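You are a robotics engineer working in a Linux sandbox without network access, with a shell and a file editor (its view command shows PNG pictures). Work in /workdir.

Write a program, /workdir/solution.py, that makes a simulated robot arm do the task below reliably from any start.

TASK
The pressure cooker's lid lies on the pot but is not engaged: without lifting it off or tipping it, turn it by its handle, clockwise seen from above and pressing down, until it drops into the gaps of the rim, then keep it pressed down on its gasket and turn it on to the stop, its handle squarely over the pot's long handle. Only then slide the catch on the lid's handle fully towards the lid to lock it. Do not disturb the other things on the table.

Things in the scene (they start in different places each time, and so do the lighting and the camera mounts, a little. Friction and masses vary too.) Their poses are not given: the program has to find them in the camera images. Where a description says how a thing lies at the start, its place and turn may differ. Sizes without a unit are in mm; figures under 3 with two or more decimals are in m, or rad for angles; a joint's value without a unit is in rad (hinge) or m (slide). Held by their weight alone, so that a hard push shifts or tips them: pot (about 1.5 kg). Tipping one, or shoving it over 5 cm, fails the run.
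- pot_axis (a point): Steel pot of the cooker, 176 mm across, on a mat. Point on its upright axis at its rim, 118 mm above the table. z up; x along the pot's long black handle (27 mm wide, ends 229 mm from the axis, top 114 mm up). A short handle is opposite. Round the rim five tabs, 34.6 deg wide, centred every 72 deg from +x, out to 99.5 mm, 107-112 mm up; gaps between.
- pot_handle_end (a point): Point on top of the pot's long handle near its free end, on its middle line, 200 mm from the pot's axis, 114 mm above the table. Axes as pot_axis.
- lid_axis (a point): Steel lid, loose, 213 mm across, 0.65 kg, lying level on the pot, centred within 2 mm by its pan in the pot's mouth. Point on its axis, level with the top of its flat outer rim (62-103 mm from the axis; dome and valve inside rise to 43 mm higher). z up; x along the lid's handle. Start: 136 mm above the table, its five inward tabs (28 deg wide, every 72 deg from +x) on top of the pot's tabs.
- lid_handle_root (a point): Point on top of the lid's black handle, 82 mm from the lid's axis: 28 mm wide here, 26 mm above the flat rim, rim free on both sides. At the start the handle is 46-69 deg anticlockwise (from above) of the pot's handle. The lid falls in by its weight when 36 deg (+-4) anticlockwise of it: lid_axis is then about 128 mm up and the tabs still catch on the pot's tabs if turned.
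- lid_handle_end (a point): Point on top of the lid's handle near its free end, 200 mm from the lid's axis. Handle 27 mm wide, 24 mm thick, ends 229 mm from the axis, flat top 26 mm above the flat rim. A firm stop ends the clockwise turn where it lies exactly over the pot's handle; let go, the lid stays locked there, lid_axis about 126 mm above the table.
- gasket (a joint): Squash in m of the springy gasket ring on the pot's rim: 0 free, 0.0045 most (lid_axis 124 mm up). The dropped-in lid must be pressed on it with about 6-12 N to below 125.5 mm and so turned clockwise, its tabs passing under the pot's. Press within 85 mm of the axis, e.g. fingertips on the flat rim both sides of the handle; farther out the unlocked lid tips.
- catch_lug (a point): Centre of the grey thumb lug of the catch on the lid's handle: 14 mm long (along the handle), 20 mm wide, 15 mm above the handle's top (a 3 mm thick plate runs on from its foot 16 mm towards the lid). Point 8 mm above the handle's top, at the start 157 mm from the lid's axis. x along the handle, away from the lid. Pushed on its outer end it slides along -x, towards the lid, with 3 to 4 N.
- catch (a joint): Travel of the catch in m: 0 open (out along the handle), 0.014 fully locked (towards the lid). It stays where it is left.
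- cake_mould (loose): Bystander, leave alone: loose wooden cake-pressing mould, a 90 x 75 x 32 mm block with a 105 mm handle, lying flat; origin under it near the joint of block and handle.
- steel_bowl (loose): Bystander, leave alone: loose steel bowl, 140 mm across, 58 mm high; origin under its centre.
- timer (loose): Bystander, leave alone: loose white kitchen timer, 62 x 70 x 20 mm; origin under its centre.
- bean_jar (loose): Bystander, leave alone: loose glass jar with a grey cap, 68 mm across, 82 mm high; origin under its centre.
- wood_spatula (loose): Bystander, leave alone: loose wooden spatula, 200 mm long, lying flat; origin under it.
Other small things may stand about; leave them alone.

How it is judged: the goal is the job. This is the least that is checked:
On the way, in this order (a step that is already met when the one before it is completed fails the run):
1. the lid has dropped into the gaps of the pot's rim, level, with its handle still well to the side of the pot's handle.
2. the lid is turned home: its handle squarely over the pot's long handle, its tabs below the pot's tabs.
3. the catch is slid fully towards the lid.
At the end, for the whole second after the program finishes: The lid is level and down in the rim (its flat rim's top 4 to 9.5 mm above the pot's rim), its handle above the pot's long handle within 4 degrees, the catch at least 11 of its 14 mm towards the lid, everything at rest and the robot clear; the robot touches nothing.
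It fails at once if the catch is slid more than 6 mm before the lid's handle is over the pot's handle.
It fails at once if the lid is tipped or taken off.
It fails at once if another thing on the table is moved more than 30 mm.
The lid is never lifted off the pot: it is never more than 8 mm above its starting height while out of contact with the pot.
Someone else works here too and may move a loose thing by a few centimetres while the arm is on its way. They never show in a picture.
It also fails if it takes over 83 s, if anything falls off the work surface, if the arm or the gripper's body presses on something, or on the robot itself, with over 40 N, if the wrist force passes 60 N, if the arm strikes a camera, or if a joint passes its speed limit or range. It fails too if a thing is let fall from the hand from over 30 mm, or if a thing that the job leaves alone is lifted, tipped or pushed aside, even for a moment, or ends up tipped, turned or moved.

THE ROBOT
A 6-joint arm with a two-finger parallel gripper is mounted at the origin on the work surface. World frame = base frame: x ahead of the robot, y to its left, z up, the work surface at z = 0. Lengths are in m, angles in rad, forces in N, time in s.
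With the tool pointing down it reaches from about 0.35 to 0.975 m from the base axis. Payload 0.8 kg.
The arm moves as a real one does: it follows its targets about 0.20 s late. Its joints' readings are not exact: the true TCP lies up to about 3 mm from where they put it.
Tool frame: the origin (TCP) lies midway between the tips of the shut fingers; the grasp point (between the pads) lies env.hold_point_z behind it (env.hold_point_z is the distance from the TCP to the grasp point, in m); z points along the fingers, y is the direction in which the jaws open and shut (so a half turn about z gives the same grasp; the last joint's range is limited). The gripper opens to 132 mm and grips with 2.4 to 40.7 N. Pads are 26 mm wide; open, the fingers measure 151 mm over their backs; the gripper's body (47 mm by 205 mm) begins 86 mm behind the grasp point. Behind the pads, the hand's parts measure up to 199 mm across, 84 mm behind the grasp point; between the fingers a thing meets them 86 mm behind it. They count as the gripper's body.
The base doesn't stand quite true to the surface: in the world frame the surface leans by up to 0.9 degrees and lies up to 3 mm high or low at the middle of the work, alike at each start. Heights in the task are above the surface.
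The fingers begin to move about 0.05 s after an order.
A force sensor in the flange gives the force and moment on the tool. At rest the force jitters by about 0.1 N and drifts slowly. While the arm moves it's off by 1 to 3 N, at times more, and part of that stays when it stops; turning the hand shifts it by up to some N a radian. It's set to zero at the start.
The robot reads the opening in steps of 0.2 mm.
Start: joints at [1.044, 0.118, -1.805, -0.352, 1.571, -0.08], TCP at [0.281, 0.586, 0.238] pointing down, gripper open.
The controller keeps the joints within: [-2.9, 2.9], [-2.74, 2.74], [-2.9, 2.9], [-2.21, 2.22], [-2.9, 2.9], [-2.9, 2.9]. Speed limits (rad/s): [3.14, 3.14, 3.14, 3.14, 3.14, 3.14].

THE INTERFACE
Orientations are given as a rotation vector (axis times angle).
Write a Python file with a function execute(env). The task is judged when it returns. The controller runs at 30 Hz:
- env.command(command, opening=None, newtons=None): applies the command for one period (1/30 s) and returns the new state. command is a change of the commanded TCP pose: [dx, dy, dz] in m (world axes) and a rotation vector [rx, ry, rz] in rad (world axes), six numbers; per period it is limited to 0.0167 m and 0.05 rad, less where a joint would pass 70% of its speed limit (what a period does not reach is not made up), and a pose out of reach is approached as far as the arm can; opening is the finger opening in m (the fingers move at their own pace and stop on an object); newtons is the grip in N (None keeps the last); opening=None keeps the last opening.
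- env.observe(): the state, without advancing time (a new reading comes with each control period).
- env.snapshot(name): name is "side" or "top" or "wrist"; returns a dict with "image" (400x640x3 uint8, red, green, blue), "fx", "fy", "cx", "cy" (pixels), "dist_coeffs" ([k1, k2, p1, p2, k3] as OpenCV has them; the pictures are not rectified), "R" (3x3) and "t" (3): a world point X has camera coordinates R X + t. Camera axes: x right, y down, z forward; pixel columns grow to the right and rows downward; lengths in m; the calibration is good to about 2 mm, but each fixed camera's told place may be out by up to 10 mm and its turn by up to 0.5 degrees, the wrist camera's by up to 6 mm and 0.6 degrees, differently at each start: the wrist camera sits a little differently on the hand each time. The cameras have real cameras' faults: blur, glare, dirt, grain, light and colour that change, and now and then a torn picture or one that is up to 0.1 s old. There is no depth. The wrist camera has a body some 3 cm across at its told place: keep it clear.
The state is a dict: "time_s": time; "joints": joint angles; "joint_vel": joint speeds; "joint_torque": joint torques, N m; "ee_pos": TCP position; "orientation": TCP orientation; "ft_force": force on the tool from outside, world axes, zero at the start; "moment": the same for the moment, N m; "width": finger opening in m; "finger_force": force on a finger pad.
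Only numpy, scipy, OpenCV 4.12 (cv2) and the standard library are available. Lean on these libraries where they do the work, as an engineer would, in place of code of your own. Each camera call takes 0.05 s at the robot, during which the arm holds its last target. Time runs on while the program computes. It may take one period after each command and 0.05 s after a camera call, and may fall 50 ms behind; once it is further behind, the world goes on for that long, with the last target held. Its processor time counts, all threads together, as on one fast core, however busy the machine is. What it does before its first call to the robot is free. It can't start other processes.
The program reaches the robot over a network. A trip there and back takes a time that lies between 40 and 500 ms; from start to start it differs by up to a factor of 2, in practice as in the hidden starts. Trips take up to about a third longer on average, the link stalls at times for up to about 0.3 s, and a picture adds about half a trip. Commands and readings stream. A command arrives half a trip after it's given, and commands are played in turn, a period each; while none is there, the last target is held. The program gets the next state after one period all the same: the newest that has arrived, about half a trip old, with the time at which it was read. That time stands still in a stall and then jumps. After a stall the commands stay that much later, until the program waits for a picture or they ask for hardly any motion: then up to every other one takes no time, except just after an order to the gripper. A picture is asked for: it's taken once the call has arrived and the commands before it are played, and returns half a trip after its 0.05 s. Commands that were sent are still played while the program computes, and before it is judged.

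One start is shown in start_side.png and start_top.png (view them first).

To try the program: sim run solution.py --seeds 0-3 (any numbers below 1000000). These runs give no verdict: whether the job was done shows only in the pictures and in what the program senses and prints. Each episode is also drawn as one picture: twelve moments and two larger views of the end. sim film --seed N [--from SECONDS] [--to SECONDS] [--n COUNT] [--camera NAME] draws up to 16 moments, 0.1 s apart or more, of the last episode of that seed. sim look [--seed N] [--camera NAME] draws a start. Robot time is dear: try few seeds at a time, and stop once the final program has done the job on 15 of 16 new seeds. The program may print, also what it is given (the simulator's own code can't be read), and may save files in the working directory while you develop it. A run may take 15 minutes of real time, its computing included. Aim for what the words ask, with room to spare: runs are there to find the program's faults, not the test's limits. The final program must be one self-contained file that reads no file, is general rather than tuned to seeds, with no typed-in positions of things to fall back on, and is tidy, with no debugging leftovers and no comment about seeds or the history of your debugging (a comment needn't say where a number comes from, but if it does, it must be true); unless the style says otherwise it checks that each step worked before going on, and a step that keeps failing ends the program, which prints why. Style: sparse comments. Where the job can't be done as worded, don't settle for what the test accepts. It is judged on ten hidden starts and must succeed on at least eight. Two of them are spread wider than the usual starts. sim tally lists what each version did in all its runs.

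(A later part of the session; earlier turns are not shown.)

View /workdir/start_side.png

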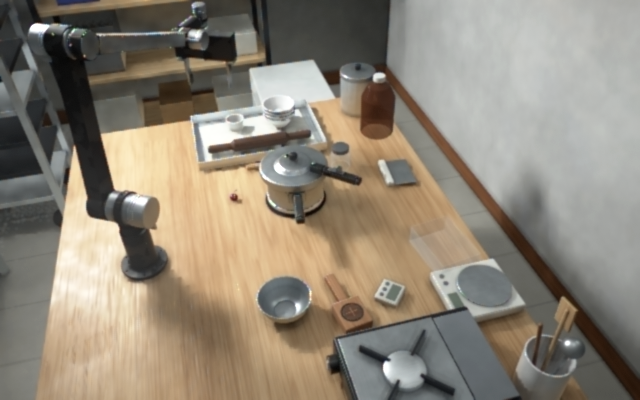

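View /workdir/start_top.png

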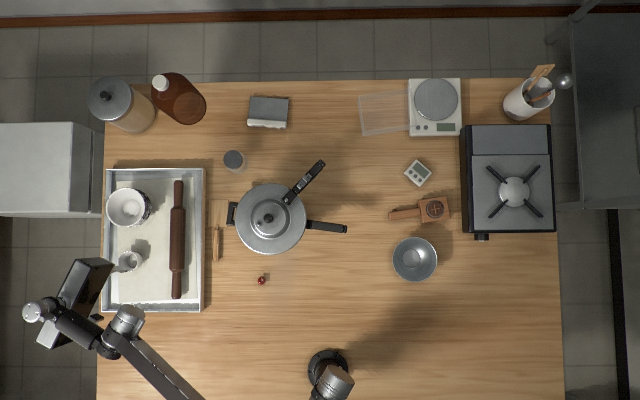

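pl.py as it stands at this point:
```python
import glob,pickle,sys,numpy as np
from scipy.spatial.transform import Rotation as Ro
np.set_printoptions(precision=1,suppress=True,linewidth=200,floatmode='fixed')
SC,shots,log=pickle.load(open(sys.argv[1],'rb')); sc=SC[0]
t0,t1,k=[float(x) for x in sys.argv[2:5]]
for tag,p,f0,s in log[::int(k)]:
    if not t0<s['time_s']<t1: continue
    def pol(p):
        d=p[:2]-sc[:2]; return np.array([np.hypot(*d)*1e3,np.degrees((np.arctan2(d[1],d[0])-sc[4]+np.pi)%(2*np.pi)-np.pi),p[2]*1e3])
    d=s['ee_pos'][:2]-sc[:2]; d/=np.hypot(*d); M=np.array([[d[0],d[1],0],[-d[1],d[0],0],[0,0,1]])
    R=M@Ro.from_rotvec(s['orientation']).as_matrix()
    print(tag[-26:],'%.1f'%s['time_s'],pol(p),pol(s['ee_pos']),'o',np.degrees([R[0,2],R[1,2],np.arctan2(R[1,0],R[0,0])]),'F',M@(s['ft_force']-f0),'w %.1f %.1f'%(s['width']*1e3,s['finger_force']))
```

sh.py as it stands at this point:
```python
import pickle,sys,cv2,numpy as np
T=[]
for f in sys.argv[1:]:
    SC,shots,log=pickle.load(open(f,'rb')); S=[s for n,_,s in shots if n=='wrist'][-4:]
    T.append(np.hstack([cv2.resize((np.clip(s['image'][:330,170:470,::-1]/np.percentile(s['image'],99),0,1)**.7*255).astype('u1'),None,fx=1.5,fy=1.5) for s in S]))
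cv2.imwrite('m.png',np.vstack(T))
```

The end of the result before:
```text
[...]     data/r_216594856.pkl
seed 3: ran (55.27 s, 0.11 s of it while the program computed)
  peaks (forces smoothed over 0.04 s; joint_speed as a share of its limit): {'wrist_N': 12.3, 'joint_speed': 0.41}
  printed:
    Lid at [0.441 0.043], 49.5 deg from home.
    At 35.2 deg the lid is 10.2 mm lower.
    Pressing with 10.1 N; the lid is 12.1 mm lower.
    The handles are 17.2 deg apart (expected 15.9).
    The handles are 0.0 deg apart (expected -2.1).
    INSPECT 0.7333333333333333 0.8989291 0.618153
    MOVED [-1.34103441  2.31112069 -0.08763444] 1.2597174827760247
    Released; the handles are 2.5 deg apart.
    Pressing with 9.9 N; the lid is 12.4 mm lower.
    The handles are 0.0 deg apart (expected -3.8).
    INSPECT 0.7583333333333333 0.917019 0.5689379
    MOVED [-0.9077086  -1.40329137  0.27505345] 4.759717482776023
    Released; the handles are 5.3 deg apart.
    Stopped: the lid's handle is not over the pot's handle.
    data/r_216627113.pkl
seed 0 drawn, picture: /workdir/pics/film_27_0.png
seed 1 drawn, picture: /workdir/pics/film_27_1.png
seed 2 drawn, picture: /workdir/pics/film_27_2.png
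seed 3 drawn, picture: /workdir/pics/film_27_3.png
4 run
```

```bash
cd /workdir; python3 pl.py data/r_216632199.pkl 31 37 3;  python3 pl.py data/r_216632199.pkl 47 54 3; echo; python3 pl.py data/r_216597845.pkl 34 50 6;  python3 sh.py $(grep -o 'data/r.*pkl' last.txt); sim film --seed 1 --from 48.5 --to 53 --n 16 --camera wrist
```

View /workdir/m.png

```text
check_gap/look/hold 31.1 [ 77.9  -7.1 117.8] [ 82.0  -2.0 123.5] o [4.7 0.6 0.3] F [-3.1  2.3  9.6] w 28.4 14.3
check_gap/look/hold 31.2 [ 77.9  -7.1 117.8] [ 81.9  -2.3 123.5] o [4.7 0.6 0.3] F [-3.4  2.2  9.4] w 28.4 14.4
check_gap/look/hold 31.3 [ 77.9  -7.1 117.8] [ 81.9  -2.5 123.5] o [4.7 0.6 0.4] F [-3.3  2.0 10.0] w 28.4 14.4
check_gap/look/hold 31.4 [ 77.9  -7.1 117.8] [ 81.9  -2.6 123.5] o [4.7 0.6 0.4] F [-3.5  2.1  9.9] w 28.4 14.4
check_gap/look/hold 31.5 [ 77.9  -7.1 117.8] [ 81.9  -2.6 123.5] o [4.7 0.6 0.4] F [-3.3  2.1 10.3] w 28.4 14.4
release/set_load/move 31.7 [ 77.9  -7.1 117.8] [ 81.9  -2.7 123.5] o [4.7 0.6 0.3] F [-3.5  0.9 10.2] w 28.4 11.2
release/set_load/move 31.8 [ 78.0  -6.9 118.2] [ 81.9  -2.7 123.5] o [4.8 0.6 0.3] F [-3.6  1.2 10.2] w 28.4 11.2
release/set_load/move 31.9 [ 78.3  -6.6 118.9] [ 81.9  -2.7 123.5] o [4.8 0.6 0.3] F [-3.4  1.1  9.5] w 28.4 11.1
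release/set_load/move 32.0 [ 78.6  -6.2 119.9] [ 81.9  -2.7 123.5] o [4.8 0.6 0.3] F [-3.6  1.5  9.6] w 28.4 11.2
release/set_load/move 32.1 [ 79.0  -5.8 121.1] [ 81.9  -2.7 123.5] o [4.8 0.6 0.3] F [-3.3  1.4  9.9] w 28.4 11.2
release/set_load/move 32.2 [ 79.5  -5.3 122.4] [ 81.9  -2.7 123.6] o [4.8 0.6 0.3] F [-3.2  1.8  9.2] w 28.4 11.1
release/set_load/move 32.3 [ 79.9  -4.8 123.6] [ 81.8  -2.8 123.6] o [4.7 0.5 0.4] F [-2.8  2.0  8.9] w 28.4 10.3
release/set_load/move 32.4 [ 80.3  -4.3 124.7] [ 81.8  -2.9 123.6] o [4.6 0.5 0.4] F [-3.1  3.1  8.0] w 28.4 8.8
release/set_load/move 32.5 [ 80.7  -4.0 125.7] [ 81.8  -2.9 123.9] o [4.5 0.4 0.5] F [-3.6  2.3  7.9] w 28.4 7.7
release/set_load/move 32.6 [ 80.9  -3.7 126.3] [ 81.8  -2.9 124.2] o [4.4 0.4 0.5] F [-3.9  1.7  7.2] w 28.4 6.6
release/set_load/move 32.7 [ 81.0  -3.7 126.5] [ 81.8  -2.9 124.5] o [4.3 0.3 0.5] F [-4.0  1.6  7.4] w 28.4 5.9
close_lid/release 32.8 [ 81.0  -3.7 126.9] [ 81.7  -2.9 124.7] o [4.3 0.2 0.6] F [-3.6  1.7  6.7] w 28.4 5.5
close_lid/release 32.9 [ 81.0  -3.7 127.3] [ 81.7  -2.9 124.8] o [4.2 0.2 0.6] F [-3.2  1.8  6.4] w 28.4 5.5
close_lid/release 33.0 [ 81.0  -3.7 127.7] [ 81.7  -2.9 124.9] o [4.1 0.2 0.6] F [-3.2  1.6  6.4] w 28.4 5.2
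close_lid/release 33.1 [ 81.0  -3.7 128.1] [ 81.7  -2.9 125.1] o [4.1 0.2 0.5] F [-3.4  2.0  5.5] w 28.4 4.9
close_lid/release 33.2 [ 81.0  -3.7 128.5] [ 81.7  -2.9 125.3] o [4.0 0.2 0.5] F [-2.9  2.8  5.1] w 28.4 4.5
close_lid/release 33.3 [ 81.0  -3.7 128.9] [ 81.4  -3.5 125.6] o [3.7 0.1 0.8] F [-2.2  3.4  4.7] w 28.4 3.6
close_lid/release 33.4 [ 81.0  -3.7 129.3] [ 80.9  -4.5 125.6] o [3.1 0.0 1.4] F [-3.0  3.6  3.9] w 28.4 3.6
close_lid/release 33.5 [ 81.0  -3.7 129.7] [ 80.8  -5.3 125.6] o [ 3.1 -0.1  2.0] F [-3.8  3.3  2.8] w 28.4 3.3
close_lid/release 33.6 [ 81.0  -3.7 130.1] [ 80.8  -5.6 125.7] o [ 3.1 -0.1  2.5] F [-3.2  3.2  2.2] w 28.2 3.1
close_lid/release 33.7 [ 81.0  -3.7 130.5] [ 80.7  -6.0 125.7] o [ 3.1 -0.2  3.0] F [-2.9  3.4  0.8] w 28.2 3.0
close_lid/release/hold 33.8 [ 81.0  -3.7 130.7] [ 80.7  -6.3 125.8] o [ 3.2 -0.3  3.3] F [-3.0  3.3 -0.6] w 28.2 3.0
close_lid/release/hold 33.9 [ 81.0  -3.7 130.7] [ 81.3  -7.5 125.8] o [ 3.5 -0.6  5.4] F [-6.1 -3.3  3.9] w 32.7 2.4
close_lid/release/hold 34.0 [ 81.0  -3.7 130.7] [ 82.7  -8.3 126.3] o [ 4.0 -0.8  6.3] F [-4.2 -4.5  3.8] w 49.5 2.5
close_lid/release/hold 34.1 [ 81.0  -3.7 130.7] [ 78.1  -6.0 126.4] o [ 2.9 -0.3  3.3] F [-4.6 -0.3 -1.1] w 54.3 0.0
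close_lid/release/hold 34.2 [ 81.0  -3.7 130.7] [ 76.5  -4.4 127.9] o [ 3.2 -0.2  1.9] F [-4.4 -0.9 -0.4] w 55.0 0.0
release/rise_to/move 34.3 [ 81.0  -3.7 132.5] [ 75.8  -3.0 129.1] o [ 3.4 -0.2  0.8] F [-3.9 -1.1 -0.2] w 55.0 0.0
release/rise_to/move 34.4 [ 81.0  -3.7 140.7] [ 74.9  -2.1 129.5] o [ 3.2 -0.0  0.0] F [-5.2 -0.3 -1.1] w 55.0 0.0
release/rise_to/move 34.5 [ 81.0  -3.7 153.3] [ 75.7  -2.2 130.9] o [ 3.3 -0.0  0.1] F [-4.4 -0.2 -0.8] w 55.0 0.0
release/rise_to/move 34.6 [ 81.0  -3.7 167.6] [ 76.5  -2.5 135.9] o [ 3.3 -0.1  0.3] F [-4.6  0.2 -0.2] w 55.0 0.0
release/rise_to/move 34.7 [ 81.0  -3.7 181.1] [ 78.0  -2.8 145.9] o [ 3.4 -0.0  0.5] F [-4.1 -0.3 -2.0] w 55.0 0.0
release/rise_to/move 34.8 [ 81.0  -3.7 191.1] [ 79.4  -2.7 160.1] o [3.5 0.1 0.3] F [-4.0  0.4 -1.5] w 55.0 0.0
release/rise_to/move 34.9 [ 81.0  -3.7 195.0] [ 80.0  -2.7 173.4] o [3.5 0.1 0.2] F [-3.8 -0.2 -1.3] w 55.0 0.0
close_lid/inspect_lid/move 35.0 [ 79.1  -5.0 198.3] [ 80.3  -2.6 184.7] o [3.6 0.2 0.1] F [-4.3 -0.9 -0.6] w 55.0 0.0
close_lid/inspect_lid/move 35.1 [ 71.3 -12.0 212.7] [ 80.5  -2.9 191.1] o [3.6 0.2 0.4] F [-4.3  0.4 -0.1] w 63.3 0.0
close_lid/inspect_lid/move 35.2 [ 62.4 -24.9 233.8] [ 78.8  -5.7 195.0] o [ 3.3 -0.0  3.1] F [-4.5 -0.3 -0.9] w 83.9 0.0
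close_lid/inspect_lid/move 35.3 [ 57.4 -41.7 255.7] [ 75.8 -10.7 203.8] o [2.9 0.1 7.9] F [-3.0  0.9 -1.4] w 102.8 0.0
close_lid/inspect_lid/move 35.4 [ 57.3 -56.0 273.0] [ 72.5 -19.4 220.7] o [ 2.4  0.4 16.3] F [-4.2  0.3 -0.4] w 123.3 0.0
close_lid/inspect_lid/move 35.5 [ 58.3 -61.7 280.0] [ 65.4 -31.6 242.9] o [ 1.4  0.7 28.4] F [-3.5 -1.5  0.4] w 131.2 0.0
inspect_lid/look/hold 35.6 [ 58.3 -61.7 280.0] [ 63.3 -43.6 261.8] o [ 1.1  0.7 40.5] F [-2.9 -2.7  0.2] w 131.9 0.0
inspect_lid/look/hold 35.7 [ 58.3 -61.7 280.0] [ 61.2 -52.4 273.9] o [ 0.4  0.6 49.4] F [-2.4 -3.9  0.4] w 131.9 0.0
inspect_lid/look/hold 35.8 [ 58.3 -61.7 280.0] [ 59.8 -57.7 277.5] o [ 0.1  0.3 54.9] F [-2.5 -3.4 -0.3] w 131.9 0.0
inspect_lid/look/hold 35.9 [ 58.3 -61.7 280.0] [ 59.0 -60.7 278.1] o [ 0.1  0.0 58.1] F [-1.8 -3.4 -0.1] w 131.9 0.0
inspect_lid/look/hold 36.0 [ 58.3 -61.7 280.0] [ 58.7 -61.6 278.7] o [ 0.1 -0.0 59.0] F [-2.1 -3.3 -0.0] w 131.9 0.0
close_lid/take_hold/move 36.3 [ 57.6 -59.0 276.7] [ 58.2 -62.0 279.5] o [ 0.1 -0.0 59.5] F [-2.1 -3.9 -0.4] w 131.9 0.0
close_lid/take_hold/move 36.4 [ 55.9 -46.2 262.3] [ 58.1 -61.9 279.7] o [ 0.0 -0.0 59.4] F [-1.7 -4.0 -0.3] w 131.9 0.0
close_lid/take_hold/move 36.5 [ 58.4 -27.8 241.2] [ 57.1 -59.4 279.6] o [ 0.0  0.4 56.9] F [-1.2 -4.6  0.1] w 131.9 0.0
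close_lid/take_hold/move 36.6 [ 66.7 -11.8 219.3] [ 53.1 -48.1 272.6] o [-0.0  1.0 46.2] F [-3.1 -3.8  0.4] w 131.9 0.0
close_lid/take_hold/move 36.7 [ 76.0  -2.2 202.0] [ 55.4 -32.6 260.4] o [ 1.2  1.5 31.2] F [-3.3 -2.6  0.7] w 131.9 0.0
close_lid/take_hold/move 36.8 [ 80.3   1.0 195.0] [ 60.8 -14.2 242.5] o [ 2.1  1.5 13.6] F [-4.0  0.6 -0.8] w 131.9 0.0
still_there/look/hold 36.9 [ 80.3   1.0 195.0] [ 69.2  -4.5 223.1] o [2.9 0.9 4.5] F [-4.5 -0.2 -0.9] w 131.9 0.0
still_there/look/hold 37.0 [ 80.3   1.0 195.0] [ 76.3  -0.0 212.0] o [3.3 0.6 0.3] F [-5.0  0.7 -0.3] w 131.9 0.0
lose_lid/turn_home/advance 47.0 [ 77.0  -5.6 118.9] [ 78.6  -2.8 123.4] o [ 4.0  0.4 -0.1] F [ 1.7 -0.1 10.1] w 28.2 18.0
lose_lid/turn_home/advance 47.1 [ 77.1  -5.9 118.9] [ 78.6  -3.1 123.4] o [ 4.1  0.3 -0.1] F [ 2.1 -0.3  9.8] w 28.2 18.2
lose_lid/turn_home/advance 47.2 [ 77.1  -6.3 118.9] [ 78.6  -3.3 123.4] o [ 4.1  0.3 -0.1] F [ 2.3 -0.2  9.3] w 28.2 18.5
lose_lid/turn_home/advance 47.3 [ 77.1  -6.6 118.8] [ 78.5  -3.6 123.4] o [ 4.1  0.3 -0.1] F [ 2.3 -0.1  9.1] w 28.2 18.7
lose_lid/turn_home/advance 47.4 [ 77.2  -6.9 118.8] [ 78.4  -3.8 123.4] o [ 4.1  0.3 -0.2] F [ 3.0 -0.3  9.1] w 28.2 18.6
check_gap/look/hold 47.5 [ 77.2  -7.1 118.8] [ 78.2  -4.1 123.4] o [ 4.1  0.3 -0.3] F [2.8 0.0 9.0] w 28.2 18.6
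check_gap/look/hold 47.6 [ 77.2  -7.1 118.8] [ 78.1  -4.3 123.4] o [ 4.1  0.3 -0.3] F [ 3.0 -0.1  9.4] w 28.2 18.7
check_gap/look/hold 47.7 [ 77.2  -7.1 118.8] [ 78.0  -4.5 123.4] o [ 4.1  0.3 -0.3] F [3.2 0.3 9.5] w 28.2 18.7
check_gap/look/hold 47.8 [ 77.2  -7.1 118.8] [ 78.0  -4.6 123.4] o [ 4.1  0.3 -0.3] F [3.3 0.4 9.4] w 28.2 18.7
check_gap/look/hold 47.9 [ 77.2  -7.1 118.8] [ 78.0  -4.6 123.4] o [ 4.1  0.3 -0.3] F [3.2 0.6 9.4] w 28.2 18.7
check_gap/look/hold 48.2 [ 77.2  -7.1 118.8] [ 78.0  -4.6 123.4] o [ 4.1  0.3 -0.3] F [3.3 0.9 9.6] w 28.2 18.7
release/set_load/move 48.3 [ 77.2  -7.1 118.8] [ 77.9  -4.6 123.4] o [ 4.1  0.3 -0.5] F [2.5 1.0 9.8] w 28.2 13.6
release/set_load/move 48.4 [ 77.4  -7.0 119.3] [ 77.9  -4.6 123.4] o [ 4.1  0.3 -0.5] F [2.6 0.7 9.8] w 28.2 13.6
release/set_load/move 48.5 [ 77.7  -6.8 120.0] [ 77.9  -4.6 123.4] o [ 4.1  0.3 -0.5] F [2.4 0.8 9.7] w 28.2 13.6
release/set_load/move 48.6 [ 78.1  -6.7 121.0] [ 77.9  -4.6 123.4] o [ 4.1  0.3 -0.5] F [2.9 1.1 9.5] w 28.2 13.5
release/set_load/move 48.7 [ 78.5  -6.5 122.0] [ 77.9  -4.7 123.6] o [ 4.1  0.3 -0.5] F [3.1 2.1 8.3] w 28.2 13.2
release/set_load/move 48.8 [ 78.9  -6.2 123.1] [ 77.8  -4.8 123.7] o [ 4.0  0.3 -0.4] F [3.5 2.5 8.3] w 28.2 12.4
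release/set_load/move 48.9 [ 79.4  -6.0 124.2] [ 77.8  -5.0 123.8] o [ 4.0  0.3 -0.2] F [3.2 3.0 8.0] w 28.2 11.7
release/set_load/move 49.0 [ 79.8  -5.9 125.1] [ 77.7  -5.2 124.0] o [3.9 0.3 0.0] F [3.7 3.1 7.8] w 28.2 10.5
release/set_load/move 49.1 [ 80.1  -5.7 125.9] [ 77.6  -5.4 124.1] o [3.8 0.3 0.2] F [3.6 3.4 7.7] w 28.2 9.4
release/set_load/move 49.2 [ 80.2  -5.7 126.3] [ 77.6  -5.5 124.5] o [3.7 0.3 0.3] F [3.9 3.5 6.6] w 28.2 8.1
close_lid/release 49.3 [ 80.3  -5.6 126.5] [ 77.6  -5.6 124.7] o [3.7 0.2 0.5] F [3.3 3.7 6.1] w 28.2 7.1
close_lid/release 49.4 [ 80.3  -5.6 126.9] [ 77.6  -5.6 124.9] o [3.6 0.2 0.5] F [3.7 3.3 5.4] w 28.2 6.5
close_lid/release 49.5 [ 80.3  -5.6 127.3] [ 77.6  -5.7 125.0] o [3.6 0.2 0.6] F [3.8 3.3 4.7] w 28.2 6.3
close_lid/release 49.6 [ 80.3  -5.6 127.7] [ 77.6  -5.9 125.2] o [3.5 0.1 0.7] F [3.4 3.4 4.7] w 28.2 5.6
close_lid/release 49.7 [ 80.3  -5.6 128.1] [ 77.5  -5.9 125.4] o [3.4 0.1 0.7] F [3.1 3.5 4.6] w 28.2 4.8
close_lid/release 49.8 [ 80.3  -5.6 128.5] [ 77.5  -6.0 125.5] o [3.2 0.0 0.8] F [2.9 3.3 4.0] w 28.2 4.3
close_lid/release 49.9 [ 80.3  -5.6 128.9] [ 77.5  -6.1 125.6] o [ 3.1 -0.0  1.0] F [3.3 3.6 3.3] w 28.2 3.6
close_lid/release 50.0 [ 80.3  -5.6 129.3] [ 77.6  -6.2 125.6] o [ 3.1 -0.0  1.2] F [3.3 4.2 1.8] w 28.2 3.2
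close_lid/release 50.1 [ 80.3  -5.6 129.7] [ 77.5  -6.5 125.7] o [ 3.0 -0.1  1.5] F [3.2 4.5 1.2] w 28.2 3.1
close_lid/release/hold 50.2 [ 80.3  -5.6 129.9] [ 77.4  -6.7 125.7] o [ 3.0 -0.1  1.7] F [2.9 3.8 0.1] w 28.2 3.1
close_lid/release/hold 50.3 [ 80.3  -5.6 129.9] [ 77.9  -8.0 125.6] o [ 3.1 -0.4  3.8] F [-1.7 -2.4  4.1] w 32.5 2.7
close_lid/release/hold 50.4 [ 80.3  -5.6 129.9] [ 80.3  -9.3 126.0] o [ 3.7 -0.7  5.2] F [ 0.3 -3.7  5.3] w 48.3 2.6
close_lid/release/hold 50.5 [ 80.3  -5.6 129.9] [ 75.8  -7.1 126.0] o [ 2.6 -0.1  1.8] F [0.9 1.6 0.2] w 54.3 0.0
close_lid/release/hold 50.6 [ 80.3  -5.6 129.9] [ 75.9  -6.8 126.6] o [ 3.1 -0.2  2.0] F [ 1.3  0.8 -0.5] w 55.0 0.0
release/rise_to/move 50.7 [ 80.3  -5.6 131.7] [ 75.4  -5.2 128.2] o [3.0 0.0 0.5] F [ 0.4  1.2 -1.4] w 55.0 0.0
release/rise_to/move 50.8 [ 80.3  -5.6 140.0] [ 76.2  -5.1 128.8] o [3.1 0.0 0.3] F [ 1.0  1.4 -0.4] w 55.0 0.0
release/rise_to/move 50.9 [ 80.3  -5.6 152.8] [ 77.8  -5.4 129.8] o [3.3 0.0 0.6] F [ 0.5  1.7 -0.9] w 55.0 0.0
release/rise_to/move 51.0 [ 80.3  -5.6 167.3] [ 79.2  -5.9 135.7] o [ 3.3 -0.0  1.0] F [ 0.0  1.1 -0.8] w 55.0 0.0
release/rise_to/move 51.1 [ 80.3  -5.6 180.9] [ 80.5  -5.9 145.2] o [3.4 0.0 0.9] F [ 0.7  2.2 -2.1] w 55.0 0.0
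release/rise_to/move 51.2 [ 80.3  -5.6 191.0] [ 81.6  -5.8 159.6] o [3.5 0.1 0.7] F [ 0.4  1.8 -1.8] w 55.0 0.0
release/rise_to/move 51.3 [ 80.3  -5.6 195.0] [ 81.8  -5.6 171.9] o [3.5 0.2 0.5] F [ 0.2  1.5 -1.2] w 55.0 0.0
close_lid/inspect_lid/move 51.4 [ 78.4  -7.0 198.3] [ 82.0  -5.5 183.7] o [3.6 0.2 0.3] F [ 0.6  1.8 -1.4] w 55.0 0.0
close_lid/inspect_lid/move 51.5 [ 70.5 -14.0 212.7] [ 81.9  -5.7 191.3] o [3.6 0.2 0.6] F [ 0.7  1.1 -1.1] w 64.8 0.0
close_lid/inspect_lid/move 51.6 [ 61.5 -27.0 233.8] [ 80.4  -8.0 194.5] o [3.3 0.0 2.8] F [ 0.5  2.1 -2.2] w 82.2 0.0
close_lid/inspect_lid/move 51.7 [ 56.5 -44.1 255.7] [ 77.2 -13.3 203.7] o [ 3.2 -0.0  8.1] F [ 0.9  2.1 -2.8] w 102.8 0.0
close_lid/inspect_lid/move 51.8 [ 56.5 -58.6 273.0] [ 68.1 -21.6 222.3] o [ 2.2  0.4 16.5] F [-0.7  1.9 -1.7] w 124.8 0.0
close_lid/inspect_lid/move 51.9 [ 57.5 -64.4 280.0] [ 62.4 -32.6 241.2] o [ 1.5  0.6 27.5] F [-0.7  1.9 -0.6] w 131.0 0.0
inspect_lid/look/hold 52.0 [ 57.5 -64.4 280.0] [ 58.9 -45.6 260.4] o [ 0.8  0.7 40.5] F [-0.6  1.6 -0.3] w 131.9 0.0
inspect_lid/look/hold 52.1 [ 57.5 -64.4 280.0] [ 57.5 -56.0 273.8] o [ 0.2  0.6 51.0] F [ 0.0  0.9 -0.2] w 131.9 0.0
inspect_lid/look/hold 52.2 [ 57.5 -64.4 280.0] [ 56.5 -62.2 277.5] o [ 0.1  0.3 57.4] F [-0.4  1.3 -0.4] w 131.9 0.0
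inspect_lid/look/hold 52.3 [ 57.5 -64.4 280.0] [ 55.5 -65.3 278.1] o [ 0.1  0.0 60.8] F [-0.2  1.2 -0.8] w 131.9 0.0
inspect_lid/look/hold 52.4 [ 57.5 -64.4 280.0] [ 58.0 -64.5 278.7] o [ 0.5  0.2 59.8] F [-0.9  1.5 -0.7] w 131.9 0.0
rise_to/move 52.6 [ 57.5 -64.4 280.0] [ 56.0 -65.6 279.5] o [-0.1 -0.1 60.9] F [-0.1  1.7 -0.4] w 131.9 0.0
rise_to/move 52.7 [ 57.5 -64.4 280.0] [ 56.0 -65.6 279.7] o [-0.1 -0.1 60.8] F [-0.8  0.9 -0.6] w 131.9 0.0
rise_to/move 52.8 [ 57.5 -64.4 280.0] [ 56.8 -65.1 279.8] o [-0.0 -0.0 60.3] F [-0.7  1.2 -1.0] w 131.9 0.0
rise_to/move 52.9 [ 57.5 -64.4 280.0] [ 57.0 -64.9 279.9] o [-0.0 -0.0 60.0] F [-0.8  1.1 -0.8] w 131.9 0.0
hold 53.0 [ 57.5 -64.4 280.0] [ 57.2 -64.7 279.9] o [-0.0 -0.0 59.9] F [-1.0  0.9 -0.8] w 131.9 0.0
hold 53.1 [ 57.5 -64.4 280.0] [ 57.3 -64.6 280.0] o [ 0.0 -0.0 59.7] F [-0.9  1.0 -0.7] w 131.9 0.0
hold 53.2 [ 57.5 -64.4 280.0] [ 57.4 -64.6 280.0] o [ 0.0  0.0 59.7] F [-0.9  0.8 -0.7] w 131.9 0.0
hold 53.3 [ 57.5 -64.4 280.0] [ 57.4 -64.6 280.0] o [ 0.0  0.0 59.7] F [-1.1  1.0 -0.6] w 131.9 0.0
hold 53.4 [ 57.5 -64.4 280.0] [ 57.5 -64.5 280.0] o [ 0.0  0.0 59.6] F [-0.9  0.7 -0.7] w 131.9 0.0

release/set_load/move 34.2 [ 81.0  -7.7 127.0] [ 85.5  -7.0 124.2] o [3.3 0.4 0.1] F [ 3.8 -1.4  9.1] w 28.9 8.1
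close_lid/release 34.4 [ 81.0  -7.7 127.7] [ 85.5  -7.0 124.5] o [3.3 0.4 0.1] F [ 3.7 -1.4  8.2] w 28.9 8.3
close_lid/release 34.6 [ 81.0  -7.7 128.5] [ 85.6  -7.0 124.6] o [3.4 0.3 0.1] F [ 3.9 -2.0  7.7] w 28.9 8.3
close_lid/release 34.8 [ 81.0  -7.7 129.3] [ 85.6  -7.0 124.8] o [3.4 0.3 0.1] F [ 3.5 -1.4  8.0] w 28.9 8.2
close_lid/release 35.0 [ 81.0  -7.7 130.1] [ 85.6  -7.0 124.9] o [3.4 0.2 0.1] F [ 3.7 -1.0  7.6] w 28.9 8.1
close_lid/release 35.2 [ 81.0  -7.7 130.9] [ 85.6  -7.0 125.0] o [3.5 0.2 0.1] F [ 3.4 -0.7  7.1] w 28.9 7.7
close_lid/release 35.4 [ 81.0  -7.7 131.7] [ 85.6  -7.1 125.1] o [3.5 0.1 0.2] F [ 3.4 -1.1  7.1] w 28.9 7.3
close_lid/release 35.6 [ 81.0  -7.7 132.5] [ 85.6  -7.2 125.2] o [3.5 0.0 0.2] F [ 3.6 -0.8  7.1] w 28.9 6.7
close_lid/release 35.8 [ 81.0  -7.7 133.3] [ 85.6  -7.7 125.8] o [ 3.7 -0.1  0.6] F [ 3.2 -0.4  6.0] w 28.9 4.1
close_lid/release 36.0 [ 81.0  -7.7 134.1] [ 86.1  -9.1 126.5] o [ 3.9 -0.4  1.9] F [ 3.8 -0.7  5.1] w 28.7 3.0
close_lid/release 36.2 [ 81.0  -7.7 134.9] [ 86.6  -9.9 126.7] o [ 3.8 -0.7  2.9] F [ 3.5 -0.7  2.9] w 28.4 3.0
close_lid/release/hold 36.4 [ 81.0  -7.7 135.6] [ 86.8 -10.3 126.8] o [ 3.8 -0.7  3.3] F [ 4.2 -1.2 -0.8] w 28.4 3.0
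close_lid/release/hold 36.6 [ 81.0  -7.7 135.6] [ 84.0 -11.3 128.3] o [ 3.6 -0.7  4.7] F [ 6.2 -3.7  0.3] w 38.0 0.0
close_lid/release/hold 36.8 [ 81.0  -7.7 135.6] [ 80.6 -10.1 132.1] o [ 3.3 -0.3  3.7] F [ 6.3 -4.7  0.4] w 54.7 0.0
release/rise_to/move 37.0 [ 81.0  -7.7 143.1] [ 80.5  -9.3 133.0] o [ 3.3 -0.1  2.9] F [ 5.0 -4.4  1.1] w 55.0 0.0
release/rise_to/move 37.2 [ 81.0  -7.7 170.2] [ 80.6  -9.1 136.2] o [ 3.3 -0.1  2.7] F [ 5.4 -4.6  0.7] w 55.0 0.0
release/rise_to/move 37.4 [ 81.0  -7.7 193.0] [ 80.4  -8.7 156.3] o [ 3.3 -0.0  2.2] F [ 5.3 -4.0  0.6] w 55.0 0.0
close_lid/inspect_lid/move 37.6 [ 77.0 -10.7 202.0] [ 80.0  -8.1 182.0] o [3.2 0.1 1.6] F [ 5.6 -4.6  0.2] w 55.0 0.0
close_lid/inspect_lid/move 37.8 [ 60.1 -34.3 241.2] [ 81.5  -9.6 192.5] o [ 3.4 -0.1  2.8] F [ 6.0 -3.6  0.5] w 82.2 0.0
close_lid/inspect_lid/move 38.0 [ 57.8 -63.1 276.7] [ 68.3 -22.2 220.7] o [ 2.1  0.2 15.2] F [ 6.1 -2.3 -0.0] w 124.8 0.0
inspect_lid/look/hold 38.2 [ 58.3 -65.7 280.0] [ 57.4 -48.5 259.8] o [ 0.4  0.4 41.7] F [8.1 0.2 0.5] w 131.9 0.0
inspect_lid/look/hold 38.4 [ 58.3 -65.7 280.0] [ 59.3 -62.6 275.0] o [ 0.1  0.7 56.4] F [7.1 2.6 1.1] w 131.9 0.0
inspect_lid/look/hold 38.8 [ 58.3 -65.7 280.0] [ 59.8 -61.4 277.2] o [ 0.2  0.2 54.6] F [ 6.6  1.7 -0.2] w 131.9 0.0
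slide_catch/move 38.9 [ 58.6 -63.4 278.0] [ 59.6 -64.6 277.6] o [ 0.1 -0.1 57.9] F [ 6.1  1.5 -0.6] w 126.4 0.0
slide_catch/move 39.1 [ 60.2 -55.7 271.2] [ 59.7 -65.0 277.6] o [ 0.1 -0.1 59.6] F [ 7.1  0.9 -0.1] w 119.3 0.0
slide_catch/move 39.4 [ 64.6 -44.9 260.7] [ 59.5 -64.2 277.2] o [ 0.2 -0.5 64.3] F [6.9 1.1 0.2] w 119.3 0.0
slide_catch/move 39.5 [ 72.5 -34.0 247.8] [ 59.5 -56.1 271.7] o [ 0.8 -0.1 65.5] F [ 5.3  1.0 -0.3] w 119.3 0.0
slide_catch/move 39.8 [ 83.4 -24.9 234.0] [ 63.1 -43.4 262.4] o [ 2.0  0.2 65.2] F [4.5 1.0 0.6] w 119.3 0.0
slide_catch/move 40.0 [ 95.6 -18.2 220.5] [ 71.4 -31.8 248.8] o [ 3.6  0.2 67.8] F [ 2.4 -0.3 -0.1] w 119.3 0.0
slide_catch/move 40.1 [107.2 -13.6 208.7] [ 82.2 -22.8 235.0] o [ 5.1  0.3 73.6] F [ 1.0 -0.2  0.0] w 119.3 0.0
slide_catch/move 40.4 [116.1 -10.8 199.9] [ 93.5 -16.5 222.3] o [ 6.4  0.4 80.5] F [-1.3  0.3  0.6] w 119.3 0.0
slide_catch/move 40.5 [120.9  -9.5 195.3] [103.3 -12.5 212.1] o [ 7.4  0.6 87.1] F [-3.0  0.3  0.2] w 119.3 0.0
slide_catch/hold 40.8 [121.2  -9.4 195.0] [110.0 -10.3 205.6] o [ 7.9  0.8 91.5] F [-2.3 -0.6  0.0] w 119.3 0.0
slide_catch/hold 41.0 [121.2  -9.4 195.0] [115.1  -9.6 200.6] o [ 8.5  0.8 92.8] F [-2.2 -0.5  0.2] w 119.3 0.0
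slide_catch/move 41.1 [121.2  -9.4 194.9] [119.5  -9.9 195.2] o [ 8.9  0.5 93.1] F [-0.3  0.0  0.4] w 119.3 0.0
slide_catch/move 41.4 [121.2  -9.4 192.6] [121.4  -9.8 193.3] o [ 9.0  0.4 93.0] F [-0.6  0.6 -0.5] w 119.3 0.0
slide_catch/move 41.5 [121.2  -9.4 187.4] [122.0  -9.8 191.5] o [ 9.1  0.3 92.9] F [-0.6 -0.7  0.1] w 119.3 0.0
slide_catch/move 41.8 [121.2  -9.4 180.4] [122.1  -9.8 187.5] o [ 9.1  0.3 92.9] F [-0.4 -0.5  0.2] w 119.3 0.0
slide_catch/move 42.0 [121.2  -9.4 172.6] [122.1  -9.9 181.4] o [ 9.1  0.3 93.0] F [0.6 0.7 0.3] w 119.3 0.0
slide_catch/move 42.1 [121.2  -9.4 165.0] [122.1  -9.8 174.0] o [ 9.1  0.3 92.9] F [-0.1  0.2 -0.1] w 119.3 0.0
slide_catch/move 42.4 [121.2  -9.4 158.5] [122.1  -9.8 166.3] o [ 9.1  0.3 92.9] F [0.7 0.3 0.3] w 119.3 0.0
slide_catch/move 42.5 [121.2  -9.4 154.1] [122.1  -9.9 159.3] o [ 9.1  0.3 92.9] F [ 0.4 -0.2  1.1] w 119.3 0.0
slide_catch/hold 42.8 [121.2  -9.4 152.9] [122.1  -9.9 154.0] o [ 9.1  0.3 92.9] F [-0.1  0.0 -0.1] w 119.3 0.0
slide_catch/hold 43.0 [121.2  -9.4 152.9] [122.1  -9.9 151.3] o [ 9.1  0.3 92.9] F [-0.2  0.0  0.8] w 119.3 0.0
slide_catch/hold 43.1 [121.2  -9.4 152.9] [122.1  -9.8 150.9] o [ 9.1  0.3 92.9] F [-0.1  0.1  0.6] w 119.3 0.0
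slide_catch 43.4 [121.2  -9.4 152.9] [122.1  -9.8 150.8] o [ 9.1  0.3 92.9] F [-0.2 -0.2  0.5] w 119.3 0.0
slide_catch 43.5 [121.2  -9.4 152.9] [122.1  -9.8 150.7] o [ 9.1  0.3 92.9] F [-0.1 -0.2  0.3] w 117.3 0.0
slide_catch 43.8 [121.2  -9.4 152.9] [122.1  -9.9 150.7] o [ 9.1  0.3 92.9] F [ 0.3 -0.6  0.2] w 114.2 0.0
slide_catch 43.9 [121.2  -9.4 152.9] [122.1  -9.9 150.7] o [ 9.1  0.3 92.9] F [ 0.1 -0.0  0.4] w 112.3 0.0
slide_catch 44.1 [121.2  -9.4 152.9] [122.1  -9.9 150.7] o [ 9.1  0.3 92.9] F [-0.1 -0.0  0.2] w 109.5 0.0
slide_catch 44.4 [120.7  -9.4 152.9] [122.1  -9.9 150.7] o [ 9.1  0.3 92.9] F [ 0.2 -0.2  0.2] w 106.6 0.0
slide_catch 44.5 [119.2  -9.4 152.9] [121.0 -10.1 150.5] o [ 9.0  0.3 92.8] F [-0.8  1.1 -1.2] w 103.7 3.5
slide_catch 44.8 [117.7  -9.5 152.9] [119.5 -10.1 150.6] o [ 9.2  0.5 92.9] F [-1.7  2.3 -2.8] w 100.6 4.5
slide_catch 45.0 [116.1  -9.5 152.9] [118.0 -10.2 150.5] o [ 9.0  0.5 93.3] F [-3.6  3.0 -1.7] w 97.5 5.2
slide_catch 45.1 [114.6  -9.5 152.9] [116.9 -10.4 150.1] o [ 8.9  0.4 93.5] F [-3.3  3.6 -1.2] w 94.4 5.6
slide_catch 45.4 [114.2  -9.5 152.9] [115.7 -10.6 149.8] o [ 8.8  0.4 93.7] F [-3.5  3.4 -0.4] w 91.3 5.6
slide_catch 45.5 [114.2  -9.5 152.9] [115.1 -10.7 149.7] o [ 8.9  0.3 93.7] F [-2.3  2.9  0.0] w 89.9 9.8
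slide_catch/hold 45.8 [114.2  -9.5 152.9] [115.0 -10.6 149.7] o [ 9.0  0.3 93.7] F [-1.2  1.4  0.6] w 89.9 10.0
slide_catch/hold 46.0 [114.2  -9.5 152.9] [115.0 -10.6 149.7] o [ 9.0  0.2 93.7] F [-0.6  0.6  0.9] w 89.9 10.1
slide_catch/hold 46.1 [114.2  -9.5 152.9] [115.0 -10.6 149.7] o [ 9.1  0.2 93.7] F [-0.2  0.1  1.0] w 89.9 10.2
slide_catch/hold 46.4 [114.2  -9.5 152.9] [115.0 -10.6 149.7] o [ 9.1  0.2 93.7] F [0.2 0.0 0.6] w 89.9 10.3
slide_catch/hold 46.5 [114.2  -9.5 152.9] [115.0 -10.6 149.7] o [ 9.1  0.3 93.7] F [ 0.2 -0.4  1.0] w 89.9 10.3
slide_catch/hold 46.8 [114.2  -9.5 152.9] [115.0 -10.6 149.7] o [ 9.1  0.3 93.7] F [ 0.5 -0.4 -0.1] w 89.9 10.3
slide_catch/hold 47.0 [114.2  -9.5 152.9] [115.3 -10.3 150.1] o [ 9.4  0.4 94.0] F [-2.0 -0.2 -1.0] w 90.8 0.9
slide_catch/hold 47.1 [114.2  -9.5 152.9] [118.0  -9.6 150.6] o [10.0  0.6 94.0] F [-0.7 -0.9  0.8] w 97.3 0.3
slide_catch/hold 47.4 [114.2  -9.5 152.9] [119.6  -9.1 150.9] o [10.2  0.7 93.5] F [ 0.1 -0.5  0.4] w 103.7 0.0
slide_catch/hold 47.5 [114.2  -9.5 152.9] [119.4  -9.2 150.9] o [10.2  0.6 93.5] F [-0.2 -0.5  0.1] w 110.4 0.0
rise_to/move 47.8 [114.2  -9.5 153.1] [119.5  -9.2 150.9] o [10.2  0.6 93.5] F [-0.0 -0.4 -0.0] w 115.2 0.0
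rise_to/move 47.9 [114.2  -9.5 163.7] [119.5  -9.2 150.9] o [10.2  0.6 93.5] F [-0.2  0.0  0.2] w 115.2 0.0
rise_to/move 48.1 [114.2  -9.5 185.8] [117.6  -9.8 153.2] o [ 9.8  0.2 93.4] F [ 1.2 -0.3 -0.6] w 115.2 0.0
rise_to/move 48.4 [114.2  -9.5 214.0] [116.2  -9.7 172.2] o [ 9.4  0.3 92.9] F [-0.5 -0.1 -0.4] w 115.2 0.0
rise_to/move 48.5 [114.2  -9.5 242.6] [115.6  -9.7 198.6] o [ 9.3  0.4 92.9] F [ 1.0 -0.5 -0.2] w 115.2 0.0
rise_to/move 48.8 [114.2  -9.5 266.1] [115.4  -9.6 227.0] o [ 9.3  0.4 92.9] F [-0.3  0.7 -0.0] w 115.2 0.0
rise_to/move 49.0 [114.2  -9.5 279.0] [115.3  -9.7 253.0] o [ 9.2  0.4 92.9] F [-0.6  0.7 -0.7] w 115.2 0.0
hold 49.1 [114.2  -9.5 280.0] [115.0  -9.8 270.8] o [ 9.2  0.4 93.0] F [ 0.4 -1.0  0.5] w 115.2 0.0
hold 49.4 [114.2  -9.5 280.0] [115.1 -10.1 276.3] o [ 9.2  0.4 93.3] F [-0.4 -0.2 -0.1] w 115.2 0.0
picture: /workdir/pics/part_2_1.png
```

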